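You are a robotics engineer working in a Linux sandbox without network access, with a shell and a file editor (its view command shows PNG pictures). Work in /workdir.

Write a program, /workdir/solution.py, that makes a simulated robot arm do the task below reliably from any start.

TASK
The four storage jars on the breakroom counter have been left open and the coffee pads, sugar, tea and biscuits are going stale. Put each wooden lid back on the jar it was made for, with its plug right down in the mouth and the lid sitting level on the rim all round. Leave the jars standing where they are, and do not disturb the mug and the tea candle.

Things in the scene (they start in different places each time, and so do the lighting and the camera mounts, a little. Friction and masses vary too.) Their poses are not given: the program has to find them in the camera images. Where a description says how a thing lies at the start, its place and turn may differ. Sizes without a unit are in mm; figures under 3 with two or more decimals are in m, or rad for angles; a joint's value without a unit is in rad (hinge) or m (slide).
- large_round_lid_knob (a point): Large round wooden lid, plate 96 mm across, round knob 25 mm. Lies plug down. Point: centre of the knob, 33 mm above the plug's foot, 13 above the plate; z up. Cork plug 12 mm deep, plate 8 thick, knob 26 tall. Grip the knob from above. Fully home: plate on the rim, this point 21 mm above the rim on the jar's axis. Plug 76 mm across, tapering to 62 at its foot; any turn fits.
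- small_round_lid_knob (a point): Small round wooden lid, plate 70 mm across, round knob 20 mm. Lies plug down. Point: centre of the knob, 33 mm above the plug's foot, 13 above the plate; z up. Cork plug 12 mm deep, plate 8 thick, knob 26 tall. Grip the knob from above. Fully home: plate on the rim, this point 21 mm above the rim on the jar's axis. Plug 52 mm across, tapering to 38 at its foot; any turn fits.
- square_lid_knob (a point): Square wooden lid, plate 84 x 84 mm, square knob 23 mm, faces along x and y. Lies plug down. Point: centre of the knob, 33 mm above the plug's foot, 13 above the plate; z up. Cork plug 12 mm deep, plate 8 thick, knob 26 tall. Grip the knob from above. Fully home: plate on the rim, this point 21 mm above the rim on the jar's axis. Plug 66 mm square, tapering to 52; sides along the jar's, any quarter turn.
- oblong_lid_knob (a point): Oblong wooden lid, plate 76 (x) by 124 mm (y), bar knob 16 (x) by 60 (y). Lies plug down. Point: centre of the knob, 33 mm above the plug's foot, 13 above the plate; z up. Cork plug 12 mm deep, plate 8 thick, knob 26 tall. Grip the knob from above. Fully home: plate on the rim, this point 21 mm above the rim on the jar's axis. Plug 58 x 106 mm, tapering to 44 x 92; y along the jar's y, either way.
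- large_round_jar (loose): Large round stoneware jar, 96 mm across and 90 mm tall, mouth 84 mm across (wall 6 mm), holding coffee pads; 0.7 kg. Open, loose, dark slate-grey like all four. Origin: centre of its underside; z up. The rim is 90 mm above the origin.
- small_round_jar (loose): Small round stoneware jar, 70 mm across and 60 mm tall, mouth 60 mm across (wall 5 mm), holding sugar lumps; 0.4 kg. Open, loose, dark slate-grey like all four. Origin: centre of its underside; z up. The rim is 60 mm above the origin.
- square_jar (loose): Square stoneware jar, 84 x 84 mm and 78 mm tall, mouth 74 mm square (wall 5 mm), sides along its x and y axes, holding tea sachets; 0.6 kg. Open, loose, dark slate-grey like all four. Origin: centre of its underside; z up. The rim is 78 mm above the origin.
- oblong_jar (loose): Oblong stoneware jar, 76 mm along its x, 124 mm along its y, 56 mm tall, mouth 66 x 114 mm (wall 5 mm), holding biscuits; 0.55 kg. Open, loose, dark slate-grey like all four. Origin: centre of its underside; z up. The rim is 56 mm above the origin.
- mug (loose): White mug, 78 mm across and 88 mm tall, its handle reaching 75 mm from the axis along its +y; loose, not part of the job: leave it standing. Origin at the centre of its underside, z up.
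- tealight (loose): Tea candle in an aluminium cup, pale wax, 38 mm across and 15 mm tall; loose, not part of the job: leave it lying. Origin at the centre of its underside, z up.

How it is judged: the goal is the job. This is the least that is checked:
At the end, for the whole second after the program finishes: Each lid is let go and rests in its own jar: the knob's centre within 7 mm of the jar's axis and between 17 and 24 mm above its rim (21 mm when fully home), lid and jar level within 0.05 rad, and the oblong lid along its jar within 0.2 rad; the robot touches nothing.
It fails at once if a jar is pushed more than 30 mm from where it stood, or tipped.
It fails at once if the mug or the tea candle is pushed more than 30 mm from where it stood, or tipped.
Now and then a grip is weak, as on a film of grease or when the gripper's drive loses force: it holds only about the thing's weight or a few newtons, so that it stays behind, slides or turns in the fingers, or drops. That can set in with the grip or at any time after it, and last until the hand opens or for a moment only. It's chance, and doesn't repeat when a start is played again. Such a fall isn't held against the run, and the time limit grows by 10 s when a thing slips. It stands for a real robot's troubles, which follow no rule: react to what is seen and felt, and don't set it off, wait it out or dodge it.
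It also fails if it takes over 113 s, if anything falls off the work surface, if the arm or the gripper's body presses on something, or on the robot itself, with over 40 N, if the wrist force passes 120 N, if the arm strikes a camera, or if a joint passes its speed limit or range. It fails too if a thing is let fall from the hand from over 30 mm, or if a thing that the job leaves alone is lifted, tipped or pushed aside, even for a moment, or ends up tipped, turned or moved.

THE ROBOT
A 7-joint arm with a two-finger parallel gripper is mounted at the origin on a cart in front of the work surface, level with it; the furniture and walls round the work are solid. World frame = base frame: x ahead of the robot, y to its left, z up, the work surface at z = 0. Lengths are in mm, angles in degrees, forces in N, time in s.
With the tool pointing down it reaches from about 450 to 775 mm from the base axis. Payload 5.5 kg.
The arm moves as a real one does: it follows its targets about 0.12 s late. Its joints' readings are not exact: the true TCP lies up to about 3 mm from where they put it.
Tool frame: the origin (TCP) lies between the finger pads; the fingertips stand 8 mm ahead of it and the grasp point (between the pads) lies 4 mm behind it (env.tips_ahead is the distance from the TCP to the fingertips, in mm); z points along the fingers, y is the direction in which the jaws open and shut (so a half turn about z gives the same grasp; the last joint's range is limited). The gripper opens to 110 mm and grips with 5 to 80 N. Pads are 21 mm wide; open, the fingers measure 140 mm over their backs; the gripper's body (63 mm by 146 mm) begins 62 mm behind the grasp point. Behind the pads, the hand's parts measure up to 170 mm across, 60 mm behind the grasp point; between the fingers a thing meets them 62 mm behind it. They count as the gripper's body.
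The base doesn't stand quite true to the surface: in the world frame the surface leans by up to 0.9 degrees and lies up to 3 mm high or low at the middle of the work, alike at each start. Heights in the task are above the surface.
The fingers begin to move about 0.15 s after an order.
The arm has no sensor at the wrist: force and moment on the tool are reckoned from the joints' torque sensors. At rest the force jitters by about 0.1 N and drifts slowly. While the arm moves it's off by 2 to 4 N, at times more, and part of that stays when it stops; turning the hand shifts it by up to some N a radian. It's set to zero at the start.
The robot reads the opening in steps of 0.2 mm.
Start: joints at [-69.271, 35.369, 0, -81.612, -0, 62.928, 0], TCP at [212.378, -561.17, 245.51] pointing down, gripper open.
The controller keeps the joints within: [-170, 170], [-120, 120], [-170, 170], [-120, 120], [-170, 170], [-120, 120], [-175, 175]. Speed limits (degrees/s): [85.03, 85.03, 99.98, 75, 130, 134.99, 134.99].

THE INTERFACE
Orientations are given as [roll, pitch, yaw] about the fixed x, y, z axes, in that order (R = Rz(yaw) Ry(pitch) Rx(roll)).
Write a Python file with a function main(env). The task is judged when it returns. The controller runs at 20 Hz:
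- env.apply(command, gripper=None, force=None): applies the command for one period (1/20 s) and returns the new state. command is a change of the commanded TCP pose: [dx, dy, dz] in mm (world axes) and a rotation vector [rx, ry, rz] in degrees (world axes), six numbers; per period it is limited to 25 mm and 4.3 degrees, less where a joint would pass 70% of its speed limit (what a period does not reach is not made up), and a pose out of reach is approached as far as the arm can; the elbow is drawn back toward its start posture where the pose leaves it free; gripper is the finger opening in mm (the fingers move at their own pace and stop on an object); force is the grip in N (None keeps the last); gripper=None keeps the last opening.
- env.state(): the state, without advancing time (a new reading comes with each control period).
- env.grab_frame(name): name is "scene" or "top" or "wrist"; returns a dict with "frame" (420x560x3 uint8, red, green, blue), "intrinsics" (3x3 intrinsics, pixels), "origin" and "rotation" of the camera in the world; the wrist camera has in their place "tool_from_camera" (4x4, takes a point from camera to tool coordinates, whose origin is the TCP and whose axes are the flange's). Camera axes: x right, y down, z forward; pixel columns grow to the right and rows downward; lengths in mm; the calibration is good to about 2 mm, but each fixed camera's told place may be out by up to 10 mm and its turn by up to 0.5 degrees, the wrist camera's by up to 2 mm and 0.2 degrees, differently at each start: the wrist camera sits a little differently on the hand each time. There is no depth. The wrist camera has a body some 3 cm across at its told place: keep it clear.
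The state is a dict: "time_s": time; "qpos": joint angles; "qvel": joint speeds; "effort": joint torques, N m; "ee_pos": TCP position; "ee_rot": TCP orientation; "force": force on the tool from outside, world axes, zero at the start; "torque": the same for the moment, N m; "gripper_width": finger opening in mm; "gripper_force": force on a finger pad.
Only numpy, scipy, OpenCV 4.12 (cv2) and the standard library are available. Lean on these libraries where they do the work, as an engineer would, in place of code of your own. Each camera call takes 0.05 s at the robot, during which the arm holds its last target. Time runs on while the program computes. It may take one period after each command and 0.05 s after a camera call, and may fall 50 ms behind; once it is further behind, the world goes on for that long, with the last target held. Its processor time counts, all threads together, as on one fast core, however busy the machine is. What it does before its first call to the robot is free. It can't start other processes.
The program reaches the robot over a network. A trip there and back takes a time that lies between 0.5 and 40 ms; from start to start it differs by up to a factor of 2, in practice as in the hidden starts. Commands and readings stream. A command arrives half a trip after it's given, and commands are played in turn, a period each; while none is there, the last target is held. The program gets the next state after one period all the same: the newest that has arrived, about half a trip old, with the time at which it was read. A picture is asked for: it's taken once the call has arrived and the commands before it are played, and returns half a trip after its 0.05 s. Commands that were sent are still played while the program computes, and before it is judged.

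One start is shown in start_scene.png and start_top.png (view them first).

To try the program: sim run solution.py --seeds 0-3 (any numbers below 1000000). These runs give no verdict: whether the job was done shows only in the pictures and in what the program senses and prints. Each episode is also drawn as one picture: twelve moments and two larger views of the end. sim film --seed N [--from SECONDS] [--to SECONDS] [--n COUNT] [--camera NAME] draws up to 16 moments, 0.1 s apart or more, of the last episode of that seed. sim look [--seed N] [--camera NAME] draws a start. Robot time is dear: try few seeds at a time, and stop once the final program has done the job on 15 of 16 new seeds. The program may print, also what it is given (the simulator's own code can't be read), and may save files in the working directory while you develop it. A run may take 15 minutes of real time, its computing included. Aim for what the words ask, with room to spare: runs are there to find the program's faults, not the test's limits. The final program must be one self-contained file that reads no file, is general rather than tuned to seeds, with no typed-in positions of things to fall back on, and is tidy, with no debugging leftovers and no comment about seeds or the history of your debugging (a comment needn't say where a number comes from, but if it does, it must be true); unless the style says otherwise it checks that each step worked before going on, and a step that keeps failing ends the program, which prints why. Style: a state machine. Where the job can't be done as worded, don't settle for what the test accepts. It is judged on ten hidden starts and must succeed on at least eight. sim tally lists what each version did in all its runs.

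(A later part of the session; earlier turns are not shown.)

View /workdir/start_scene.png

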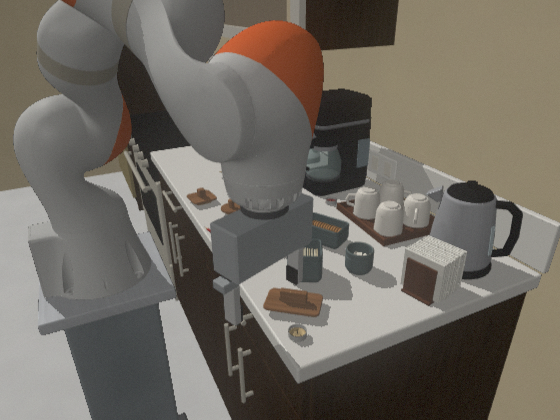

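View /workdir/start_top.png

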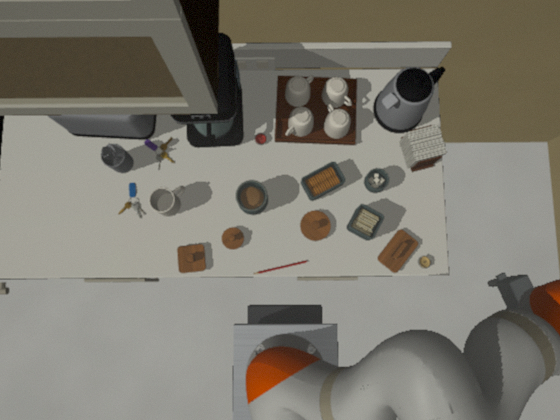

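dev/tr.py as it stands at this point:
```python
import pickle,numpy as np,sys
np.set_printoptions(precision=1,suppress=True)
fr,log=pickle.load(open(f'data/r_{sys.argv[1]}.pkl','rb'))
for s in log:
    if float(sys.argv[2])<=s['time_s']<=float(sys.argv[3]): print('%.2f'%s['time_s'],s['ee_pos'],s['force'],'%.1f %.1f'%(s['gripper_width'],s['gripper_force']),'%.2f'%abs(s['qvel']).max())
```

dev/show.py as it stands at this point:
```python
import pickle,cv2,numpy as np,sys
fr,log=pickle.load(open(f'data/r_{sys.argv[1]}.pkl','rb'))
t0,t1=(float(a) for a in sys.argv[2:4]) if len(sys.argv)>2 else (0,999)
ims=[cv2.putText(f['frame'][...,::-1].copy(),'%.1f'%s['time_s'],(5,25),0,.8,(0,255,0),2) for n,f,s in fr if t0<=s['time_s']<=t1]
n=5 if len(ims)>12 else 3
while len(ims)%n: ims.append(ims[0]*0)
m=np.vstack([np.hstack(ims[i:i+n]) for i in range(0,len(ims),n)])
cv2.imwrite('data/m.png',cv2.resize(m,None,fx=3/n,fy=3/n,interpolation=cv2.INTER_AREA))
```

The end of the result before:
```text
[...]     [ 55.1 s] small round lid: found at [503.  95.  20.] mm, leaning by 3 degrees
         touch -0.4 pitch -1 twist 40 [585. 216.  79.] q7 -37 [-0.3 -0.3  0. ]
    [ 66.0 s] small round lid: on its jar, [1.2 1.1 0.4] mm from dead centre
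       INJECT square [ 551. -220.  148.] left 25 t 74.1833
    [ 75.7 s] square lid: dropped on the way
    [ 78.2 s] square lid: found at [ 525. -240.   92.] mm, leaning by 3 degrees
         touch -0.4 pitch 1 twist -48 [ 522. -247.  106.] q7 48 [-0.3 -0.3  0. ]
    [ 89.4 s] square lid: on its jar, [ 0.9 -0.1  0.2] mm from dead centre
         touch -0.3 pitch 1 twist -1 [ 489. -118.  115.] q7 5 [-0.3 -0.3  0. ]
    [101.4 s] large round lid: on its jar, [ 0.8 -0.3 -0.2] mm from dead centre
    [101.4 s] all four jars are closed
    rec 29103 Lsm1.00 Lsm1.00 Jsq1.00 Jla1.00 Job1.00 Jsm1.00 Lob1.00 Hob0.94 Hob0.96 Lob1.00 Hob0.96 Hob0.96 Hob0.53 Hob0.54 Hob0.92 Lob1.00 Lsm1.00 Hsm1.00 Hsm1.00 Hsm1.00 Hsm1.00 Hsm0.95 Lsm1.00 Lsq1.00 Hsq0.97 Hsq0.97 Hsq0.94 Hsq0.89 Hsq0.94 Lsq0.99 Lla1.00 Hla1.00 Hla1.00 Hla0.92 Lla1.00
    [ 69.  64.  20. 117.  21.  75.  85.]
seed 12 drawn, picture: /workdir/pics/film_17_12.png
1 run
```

```bash
cd /workdir; sim run solution.py --seeds 1000-1007
```

```text
seed 1000: ran (66.08 s, 2.76 s of it while the program computed)
  peaks (forces smoothed over 0.04 s; joint_speed as a share of its limit): {'wrist_N': 17.68, 'joint_speed': 0.61}
  printed:
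    [ 11.7 s] jars measured; the counter leans by 0.7 degrees
    [ 24.7 s] oblong lid: on its jar, [ 1.6 -0.4  0.3] mm from dead centre
    [ 37.4 s] small round lid: on its jar, [ 1.6 -0.3  0.2] mm from dead centre
    [ 51.7 s] square lid: on its jar, [ 0.8 -0.2  0.1] mm from dead centre
    [ 64.8 s] large round lid: on its jar, [ 0.9 -1.  -0.4] mm from dead centre
    [ 64.8 s] all four jars are closed
seed 1001: ran (71.29 s, 2.39 s of it while the program computed)
  peaks (forces smoothed over 0.04 s; joint_speed as a share of its limit): {'wrist_N': 15.5, 'joint_speed': 0.6}
  printed:
    [ 10.9 s] jars measured; the counter leans by 0.6 degrees
    [ 24.0 s] oblong lid: on its jar, [0.8 1.2 0.2] mm from dead centre
    [ 37.5 s] small round lid: on its jar, [ 1.4 -0.2  0.7] mm from dead centre
    [ 51.1 s] square lid: on its jar, [ 1.3 -0.9  0.6] mm from dead centre
    [ 58.3 s] large round lid: slipped as it was lifted
    [ 70.0 s] large round lid: on its jar, [ 1.  -0.2 -0.3] mm from dead centre
    [ 70.0 s] all four jars are closed
seed 1002: ran (64.45 s, 2.67 s of it while the program computed)
  peaks (forces smoothed over 0.04 s; joint_speed as a share of its limit): {'wrist_N': 16.13, 'joint_speed': 0.63}
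  printed:
    [ 12.7 s] jars measured; the counter leans by 0.7 degrees
    [ 26.3 s] oblong lid: on its jar, [1.3 0.3 0.2] mm from dead centre
    [ 38.1 s] small round lid: on its jar, [1.  0.1 0.3] mm from dead centre
    [ 51.1 s] square lid: on its jar, [ 0.5 -0.1  0.3] mm from dead centre
    [ 63.1 s] large round lid: on its jar, [ 0.9  0.8 -0.3] mm from dead centre
    [ 63.1 s] all four jars are closed
seed 1003: ran (91.73 s, 5.11 s of it while the program computed)
  peaks (forces smoothed over 0.04 s; joint_speed as a share of its limit): {'wrist_N': 21.36, 'joint_speed': 0.59}
  printed:
    [ 12.5 s] jars measured; the counter leans by 0.8 degrees
    [ 25.4 s] oblong lid: on its jar, [0.9 0.1 0.1] mm from dead centre
    [ 37.8 s] small round lid: on its jar, [ 1.7  1.9 -0.6] mm from dead centre
    [ 51.7 s] square lid: is not sitting on its jar
    [ 53.6 s] square lid: found at [ 543. -222.   90.] mm, leaning by 0 degrees
    [ 64.1 s] square lid: on its jar, [ 1.4 -0.5 -0.4] mm from dead centre
    [ 77.5 s] large round lid: is not sitting on its jar
    [ 79.4 s] large round lid: found at [ 519. -400.  105.] mm, leaning by 1 degrees
    [ 90.4 s] large round lid: on its jar, [-0. -1.  0.] mm from dead centre
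    [ 90.4 s] all four jars are closed
seed 1004: ran (80.54 s, 1.48 s of it while the program computed)
  peaks (forces smoothed over 0.04 s; joint_speed as a share of its limit): {'wrist_N': 17.77, 'joint_speed': 0.59}
  printed:
    [ 10.6 s] jars measured; the counter leans by 0.6 degrees
    [ 18.8 s] oblong lid: slipped as it was lifted
    [ 34.1 s] oblong lid: on its jar, [1. 1. 0.] mm from dead centre
    [ 46.2 s] small round lid: on its jar, [ 0.9 -0.8 -0.2] mm from dead centre
    [ 59.1 s] square lid: on its jar, [ 0.6 -0.1 -0.1] mm from dead centre
    [ 67.1 s] large round lid: slipped as it was lifted
    [ 79.2 s] large round lid: on its jar, [ 0.9 -0.4 -0.6] mm from dead centre
    [ 79.2 s] all four jars are closed
seed 1005: ran (64.64 s, 1.01 s of it while the program computed)
  peaks (forces smoothed over 0.04 s; joint_speed as a share of its limit): {'wrist_N': 13.63, 'joint_speed': 0.6}
  printed:
    [ 10.6 s] jars measured; the counter leans by 0.8 degrees
    [ 26.9 s] oblong lid: on its jar, [1.1 0.8 0.5] mm from dead centre
    [ 38.9 s] small round lid: on its jar, [1.4 0.3 1.5] mm from dead centre
    [ 50.1 s] square lid: on its jar, [ 1.1 -0.4  0.1] mm from dead centre
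    [ 63.3 s] large round lid: on its jar, [ 1.3 -0.6 -0.4] mm from dead centre
    [ 63.3 s] all four jars are closed
seed 1006: ran (62.52 s, 1.27 s of it while the program computed)
  peaks (forces smoothed over 0.04 s; joint_speed as a share of its limit): {'wrist_N': 24.62, 'joint_speed': 0.59}
  printed:
    [ 10.6 s] jars measured; the counter leans by 0.7 degrees
    [ 22.8 s] oblong lid: on its jar, [1.7 0.4 0.2] mm from dead centre
    [ 35.0 s] small round lid: on its jar, [ 1.9 -0.1  1.9] mm from dead centre
    [ 47.9 s] square lid: on its jar, [ 1.3 -0.6  0.1] mm from dead centre
    [ 61.2 s] large round lid: on its jar, [ 1.7 -1.  -0.2] mm from dead centre
    [ 61.2 s] all four jars are closed
seed 1007: ran (69.08 s, 4.59 s of it while the program computed)
  peaks (forces smoothed over 0.04 s; joint_speed as a share of its limit): {'wrist_N': 16.95, 'joint_speed': 0.6}
  printed:
    [ 14.0 s] jars measured; the counter leans by 0.8 degrees
    [ 28.0 s] oblong lid: on its jar, [ 1.2 -0.3  0.3] mm from dead centre
    [ 40.3 s] small round lid: on its jar, [1.  1.1 1.7] mm from dead centre
    [ 54.1 s] square lid: on its jar, [ 1.1 -0.9  0.1] mm from dead centre
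    [ 67.8 s] large round lid: on its jar, [ 1.2 -0.9 -0.4] mm from dead centre
    [ 67.8 s] all four jars are closed
seed 1000 drawn, picture: /workdir/pics/film_25_1000.png
seed 1001 drawn, picture: /workdir/pics/film_25_1001.png
seed 1002 drawn, picture: /workdir/pics/film_25_1002.png
seed 1003 drawn, picture: /workdir/pics/film_25_1003.png
seed 1004 drawn, picture: /workdir/pics/film_25_1004.png
seed 1005 drawn, picture: /workdir/pics/film_25_1005.png
seed 1006 drawn, picture: /workdir/pics/film_25_1006.png
seed 1007 drawn, picture: /workdir/pics/film_25_1007.png
8 run
```

```bash
cd /workdir; sim run dev/run.py --seeds 1003
```

View /workdir/pics/film_25_1003.png

```text
seed 1003: ran (76.38 s, 2.26 s of it while the program computed)
  peaks (forces smoothed over 0.04 s; joint_speed as a share of its limit): {'wrist_N': 15.65, 'joint_speed': 0.59}
  printed:
    [ 11.3 s] jars measured; the counter leans by 0.8 degrees
         touch -0.1 pitch -1 twist 94 [644. -65.  79.] q7 -91 [-1.1  0.   0. ]
    [ 24.3 s] oblong lid: on its jar, [0.9 0.1 0.1] mm from dead centre
         touch -0.4 pitch -1 twist 13 [480. 304.  84.] q7 -12 [-1.1  0.   0. ]
    [ 36.4 s] small round lid: on its jar, [ 1.6  1.8 -0.6] mm from dead centre
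         touch -3.9 pitch -0 twist 27 [ 542. -213.  100.] q7 -24 [-1.1  0.   0. ]
    [ 50.2 s] square lid: is not sitting on its jar
    [ 52.0 s] square lid: found at [ 543. -221.   90.] mm, leaning by 0 degrees
         touch -0.4 pitch -0 twist 26 [ 543. -213.  104.] q7 -25 [-1.1  0.   0. ]
    [ 62.3 s] square lid: on its jar, [ 1.4 -0.3 -0.4] mm from dead centre
         touch -0.8 pitch 0 twist -8 [ 525. -395.  118.] q7 9 [-1.1  0.   0. ]
    [ 75.0 s] large round lid: on its jar, [ 1.2 -0.7 -0.5] mm from dead centre
    [ 75.0 s] all four jars are closed
    rec 28384 Lsq0.99 Lsq1.00 Jla0.94 Jsq0.93 Job0.98 Jsm0.81 Lob1.00 Hob0.96 Hob0.96 Hob0.95 Lob0.98 Lsm0.98 Hsm0.90 Hsm0.90 Hsm0.86 Lsm0.88 Lsq0.93 Hsq0.96 Hsq0.96 Hsq0.95 Hsq0.95 Lsq0.96 Hsq0.96 Hsq0.91 Hsq0.97 Lsq0.95 Lla1.00 Hla1.00 Hla0.99 Hla0.79 Lla1.00
    [ 69.  54.  18. 116.  20.  63.  92.]
seed 1003 drawn, picture: /workdir/pics/film_26_1003.png
1 run
```

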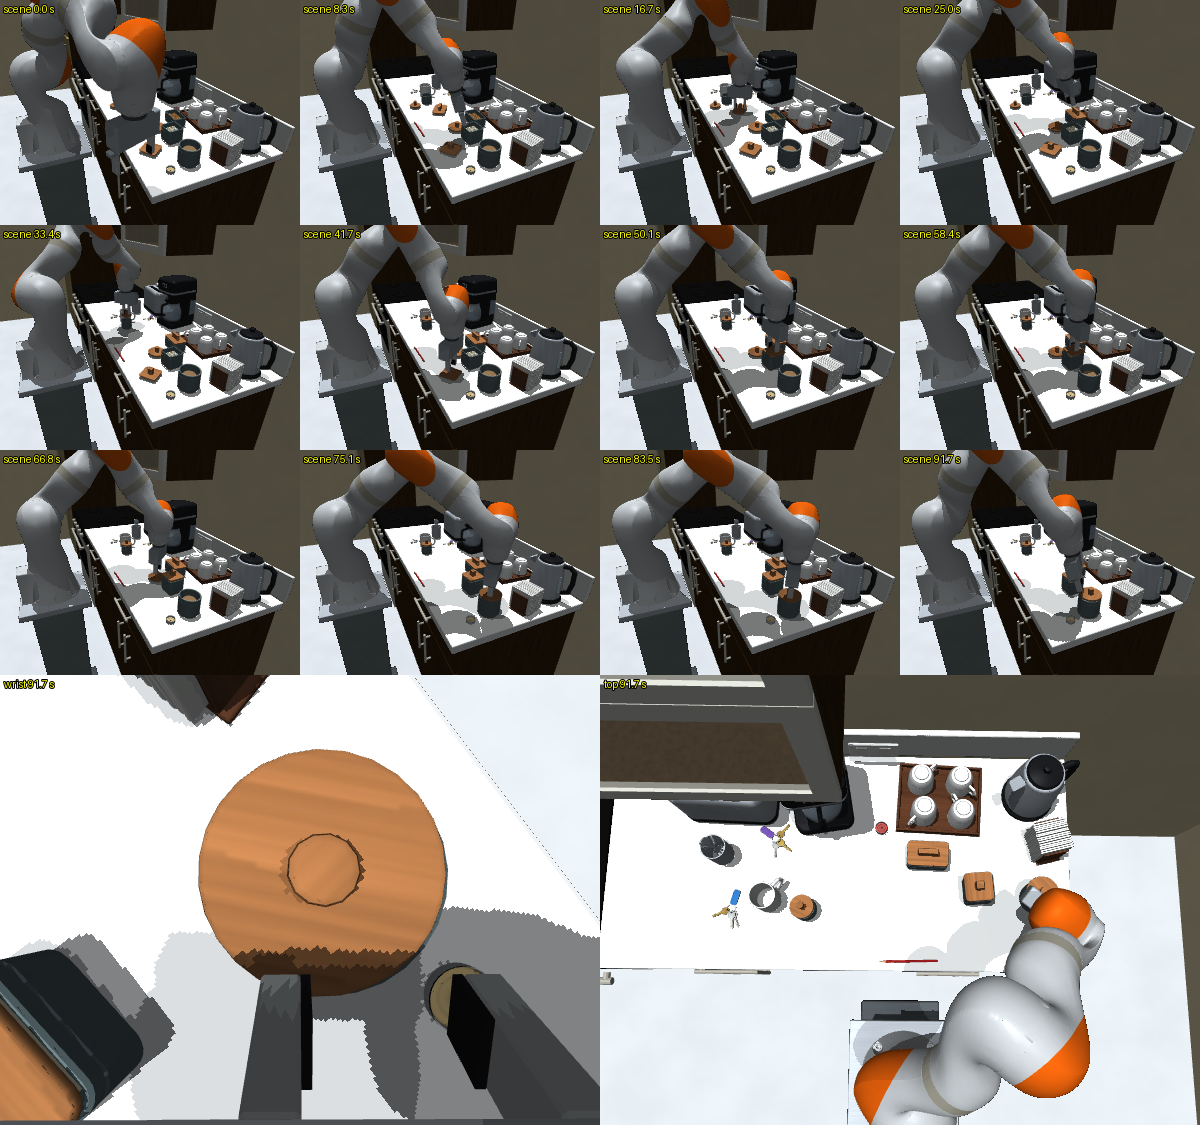

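```bash
cd /workdir; python3 dev/tr.py 28384 45.6 50 ; python3 - <<'E'
import pickle,cv2,numpy as np
fr,log=pickle.load(open('data/r_28384.pkl','rb'))
ims=[cv2.putText((255*(f['frame'][...,::-1]/255)**.7).astype('u1'),'%.1f'%s['time_s'],(5,25),0,.8,(0,255,0),2) for i,(n,f,s) in enumerate(fr) if i==4 or 43<=s['time_s']<=64][:12]
while len(ims)%3: ims.append(ims[0]*0)
cv2.imwrite('data/m.png',np.vstack([np.hstack(ims[i:i+3]) for i in range(0,len(ims),3)]))
E
```

View /workdir/data/m.png

```text
45.64 [ 542.2 -212.8  121.8] [0.2 2.1 0.1] 23.0 13.0 2.78
45.69 [ 542.2 -212.8  120.6] [ 0.   2.1 -0.5] 23.0 13.0 2.61
45.74 [ 542.2 -212.8  119.3] [ 0.2  2.5 -0.5] 23.0 13.0 2.63
45.79 [ 542.2 -212.8  118.1] [-0.2  2.5 -0.7] 23.0 13.0 2.59
45.84 [ 542.2 -212.8  116.8] [-0.6  2.4 -0.7] 23.0 13.0 2.67
45.89 [ 542.2 -212.8  115.6] [-1.   2.2 -1.2] 23.0 13.0 2.66
45.94 [ 542.2 -212.8  114.3] [-0.9  1.5 -1.1] 23.0 13.0 2.59
45.99 [ 542.2 -212.8  113.1] [-0.4  1.4 -0.7] 23.0 13.0 2.63
46.04 [ 542.2 -212.8  111.8] [-0.2  1.4 -1. ] 23.0 13.0 2.51
46.09 [ 542.2 -212.8  110.7] [-0.6  0.9 -1.3] 23.0 13.0 2.29
46.14 [ 542.2 -212.8  109.7] [-0.3  1.1 -1.1] 23.0 13.0 1.75
46.19 [ 542.2 -212.8  109. ] [ 0.   1.7 -0.5] 23.0 13.0 1.16
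46.24 [ 542.2 -212.8  108.6] [-0.2  1.7 -0.4] 23.0 13.0 1.11
46.29 [ 542.2 -212.8  108.4] [0.  1.8 0.5] 23.0 13.0 1.09
46.34 [ 542.2 -212.8  108.2] [-0.   1.6  0.5] 23.0 13.0 1.02
46.39 [ 542.2 -212.8  108. ] [0.3 1.8 0.8] 23.0 13.0 1.11
46.44 [ 542.2 -212.8  107.7] [0.4 1.5 0.6] 23.0 13.0 1.04
46.49 [ 542.2 -212.8  107.3] [0.3 1.8 1. ] 23.0 13.0 1.05
46.54 [ 542.2 -212.8  107. ] [-0.   1.8  1. ] 23.0 13.0 1.03
46.59 [ 542.2 -212.8  106.6] [-0.   1.9  1.1] 23.0 13.0 0.96
46.64 [ 542.2 -212.8  106.3] [0.6 1.6 0.8] 23.0 13.0 0.97
46.69 [ 542.2 -212.8  105.9] [0.3 1.6 0.7] 23.0 13.0 0.97
46.74 [ 542.2 -212.8  105.6] [-0.1  1.4  0.9] 23.0 13.0 0.95
46.79 [ 542.2 -212.8  105.2] [0.2 1.3 0.5] 23.0 13.0 0.94
46.84 [ 542.2 -212.8  104.9] [-0.4  1.1  1. ] 23.0 13.0 0.91
46.89 [ 542.2 -212.8  104.5] [-0.9  0.9  0.8] 23.0 13.0 0.84
46.94 [ 542.2 -212.8  104.2] [-0.9  1.1  0.9] 23.0 13.0 0.83
46.99 [ 542.2 -212.8  103.8] [-0.6  1.6  1.2] 23.0 13.0 0.87
47.04 [ 542.2 -212.8  103.5] [-0.5  1.9  2.8] 23.0 13.0 0.81
47.09 [ 542.2 -212.8  103.2] [-0.5  1.9  2.6] 23.0 13.0 0.80
47.14 [ 542.3 -212.8  102.8] [-0.5  2.   2.4] 23.0 13.0 0.82
47.19 [ 542.3 -212.8  102.5] [-0.7  1.7  2. ] 23.0 13.0 0.83
47.24 [ 542.3 -212.8  102.2] [-0.5  1.2  1.2] 23.0 13.0 0.77
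47.29 [ 542.3 -212.8  101.8] [-0.4  0.9  1. ] 23.0 13.0 0.73
47.34 [ 542.3 -212.8  101.5] [0.2 1.4 1.8] 23.0 13.0 0.76
47.39 [ 542.3 -212.8  101.1] [-0.   1.4  2.1] 23.0 13.0 0.74
47.44 [ 542.3 -212.8  100.8] [0.1 1.3 2.2] 23.0 13.0 0.73
47.49 [ 542.3 -212.8  100.4] [-2.3  2.8 13.3] 23.0 18.2 0.71
47.54 [ 542.5 -212.8  100.4] [-1.7  3.7 19.9] 23.0 16.5 0.71
47.59 [ 542.5 -212.8  100.5] [-0.1  2.2  9.5] 23.0 10.5 0.65
47.64 [ 542.5 -212.8  100.5] [0.9 1.1 4.4] 23.0 11.2 0.73
47.69 [ 542.4 -212.8  100.5] [1.1 1.1 3.4] 23.0 12.5 0.64
47.74 [ 542.3 -212.8  100.5] [1.1 1.1 3.2] 23.0 12.9 0.67
47.86 [ 542.3 -212.8  100.5] [1.2 1.  3.1] 23.0 13.0 0.33
47.91 [ 542.3 -212.8  100.5] [1.2 1.  3.1] 23.0 13.0 0.44
47.96 [ 542.3 -212.8  100.5] [1.3 0.9 3. ] 23.0 13.0 0.52
48.01 [ 542.3 -212.8  100.5] [0.7 1.7 3.7] 29.8 1.2 0.55
48.06 [ 542.3 -212.7  100.5] [0.8 3.3 4.5] 39.0 1.7 0.57
48.11 [ 542.3 -212.7  100.5] [0.9 2.1 3.6] 42.4 1.3 0.58
48.16 [ 542.3 -212.7  100.5] [1.  2.3 3.7] 43.3 1.3 0.56
48.21 [ 542.3 -212.7  100.5] [1.  2.4 3.9] 43.8 1.4 0.55
48.26 [ 542.3 -212.7  100.5] [1.1 2.3 3.7] 43.8 1.4 0.54
48.31 [ 542.3 -212.7  100.5] [1.  2.6 3.9] 44.0 1.4 0.59
48.36 [ 542.3 -212.7  100.5] [1.1 2.6 3.7] 44.0 1.3 0.51
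48.41 [ 542.3 -212.7  100.5] [1.1 2.3 3.1] 44.0 1.0 0.49
48.46 [ 542.2 -212.7  100.6] [1.5 0.9 0.7] 44.0 0.0 0.55
48.51 [ 542.2 -212.8  101.2] [1.  1.  0.2] 44.0 0.0 2.50
48.56 [ 542.1 -212.7  103.1] [ 1.8  1.2 -0.9] 44.0 0.0 5.70
48.61 [ 542.1 -212.7  106.5] [ 1.2  1.6 -0.6] 44.0 0.0 8.25
48.66 [ 542.2 -212.6  110.9] [1.1 0.7 0.9] 44.0 0.0 8.77
48.71 [ 542.3 -212.6  114.9] [0.9 0.8 1.5] 44.0 0.0 6.91
48.76 [ 542.4 -212.6  117.7] [0.3 0.8 2. ] 44.0 0.0 4.27
48.81 [ 542.4 -212.6  119.3] [0.5 0.5 1.8] 44.0 0.0 2.14
48.86 [ 542.4 -212.6  120. ] [0.3 0.8 1.1] 44.0 0.0 1.01
48.91 [ 542.3 -212.6  120.3] [0.4 1.2 0.7] 44.0 0.0 0.57
48.96 [ 542.3 -212.5  120.5] [0.2 1.1 0.8] 44.0 0.0 0.72
49.01 [ 542.2 -212.5  121. ] [0.6 0.5 0.4] 44.0 0.0 1.65
49.06 [ 542.1 -212.5  122.3] [-0.   1.1 -1.3] 44.0 0.0 3.86
49.11 [ 541.9 -212.5  124.9] [-0.2  0.8 -1.8] 44.0 0.0 7.64
49.16 [ 541.3 -212.4  128.9] [ 1.1  0.3 -0.2] 44.0 0.0 12.41
49.21 [ 540.4 -212.4  134.2] [1.5 0.6 0.6] 44.0 0.0 16.98
49.26 [ 538.7 -212.4  139.5] [ 1.6 -0.1  1.2] 44.0 0.0 20.38
49.31 [ 536.  -212.4  143.9] [ 0.6 -1.4  1.8] 44.0 0.0 28.54
49.36 [ 532.5 -212.4  146.8] [ 0.6 -1.2  2.7] 44.0 0.0 37.46
49.41 [ 528.4 -212.4  148.5] [0.1 1.6 1.1] 44.0 0.0 45.39
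49.46 [ 523.9 -212.3  149.3] [0.2 0.9 1.2] 44.0 0.0 50.61
49.51 [ 519.2 -212.3  149.6] [-0.3  1.8  0.5] 44.0 0.0 53.66
49.56 [ 514.5 -212.1  149.8] [-0.7  0.9  0.5] 44.0 0.0 55.09
49.61 [ 509.7 -212.1  149.8] [-1.9  0.1  1.8] 44.0 0.0 54.47
49.66 [ 505.1 -212.1  149.8] [-1.7  0.4  1.8] 44.0 0.0 50.89
49.71 [ 501.  -212.1  149.8] [-2.2  1.8  0.2] 44.0 0.0 43.70
49.76 [ 497.7 -212.   149.8] [-2.8  1.7  0.3] 44.0 0.0 33.62
49.81 [ 495.3 -212.   149.9] [-1.2  1.5  0.1] 44.0 0.0 22.82
49.86 [ 493.7 -211.9  149.9] [-1.7  1.5  1.5] 44.0 0.0 13.73
49.91 [ 492.9 -211.9  150. ] [-2.4  1.6  1. ] 44.0 0.0 7.46
49.96 [ 492.5 -212.   150. ] [-1.7  1.2  0.5] 44.0 0.0 3.69
```

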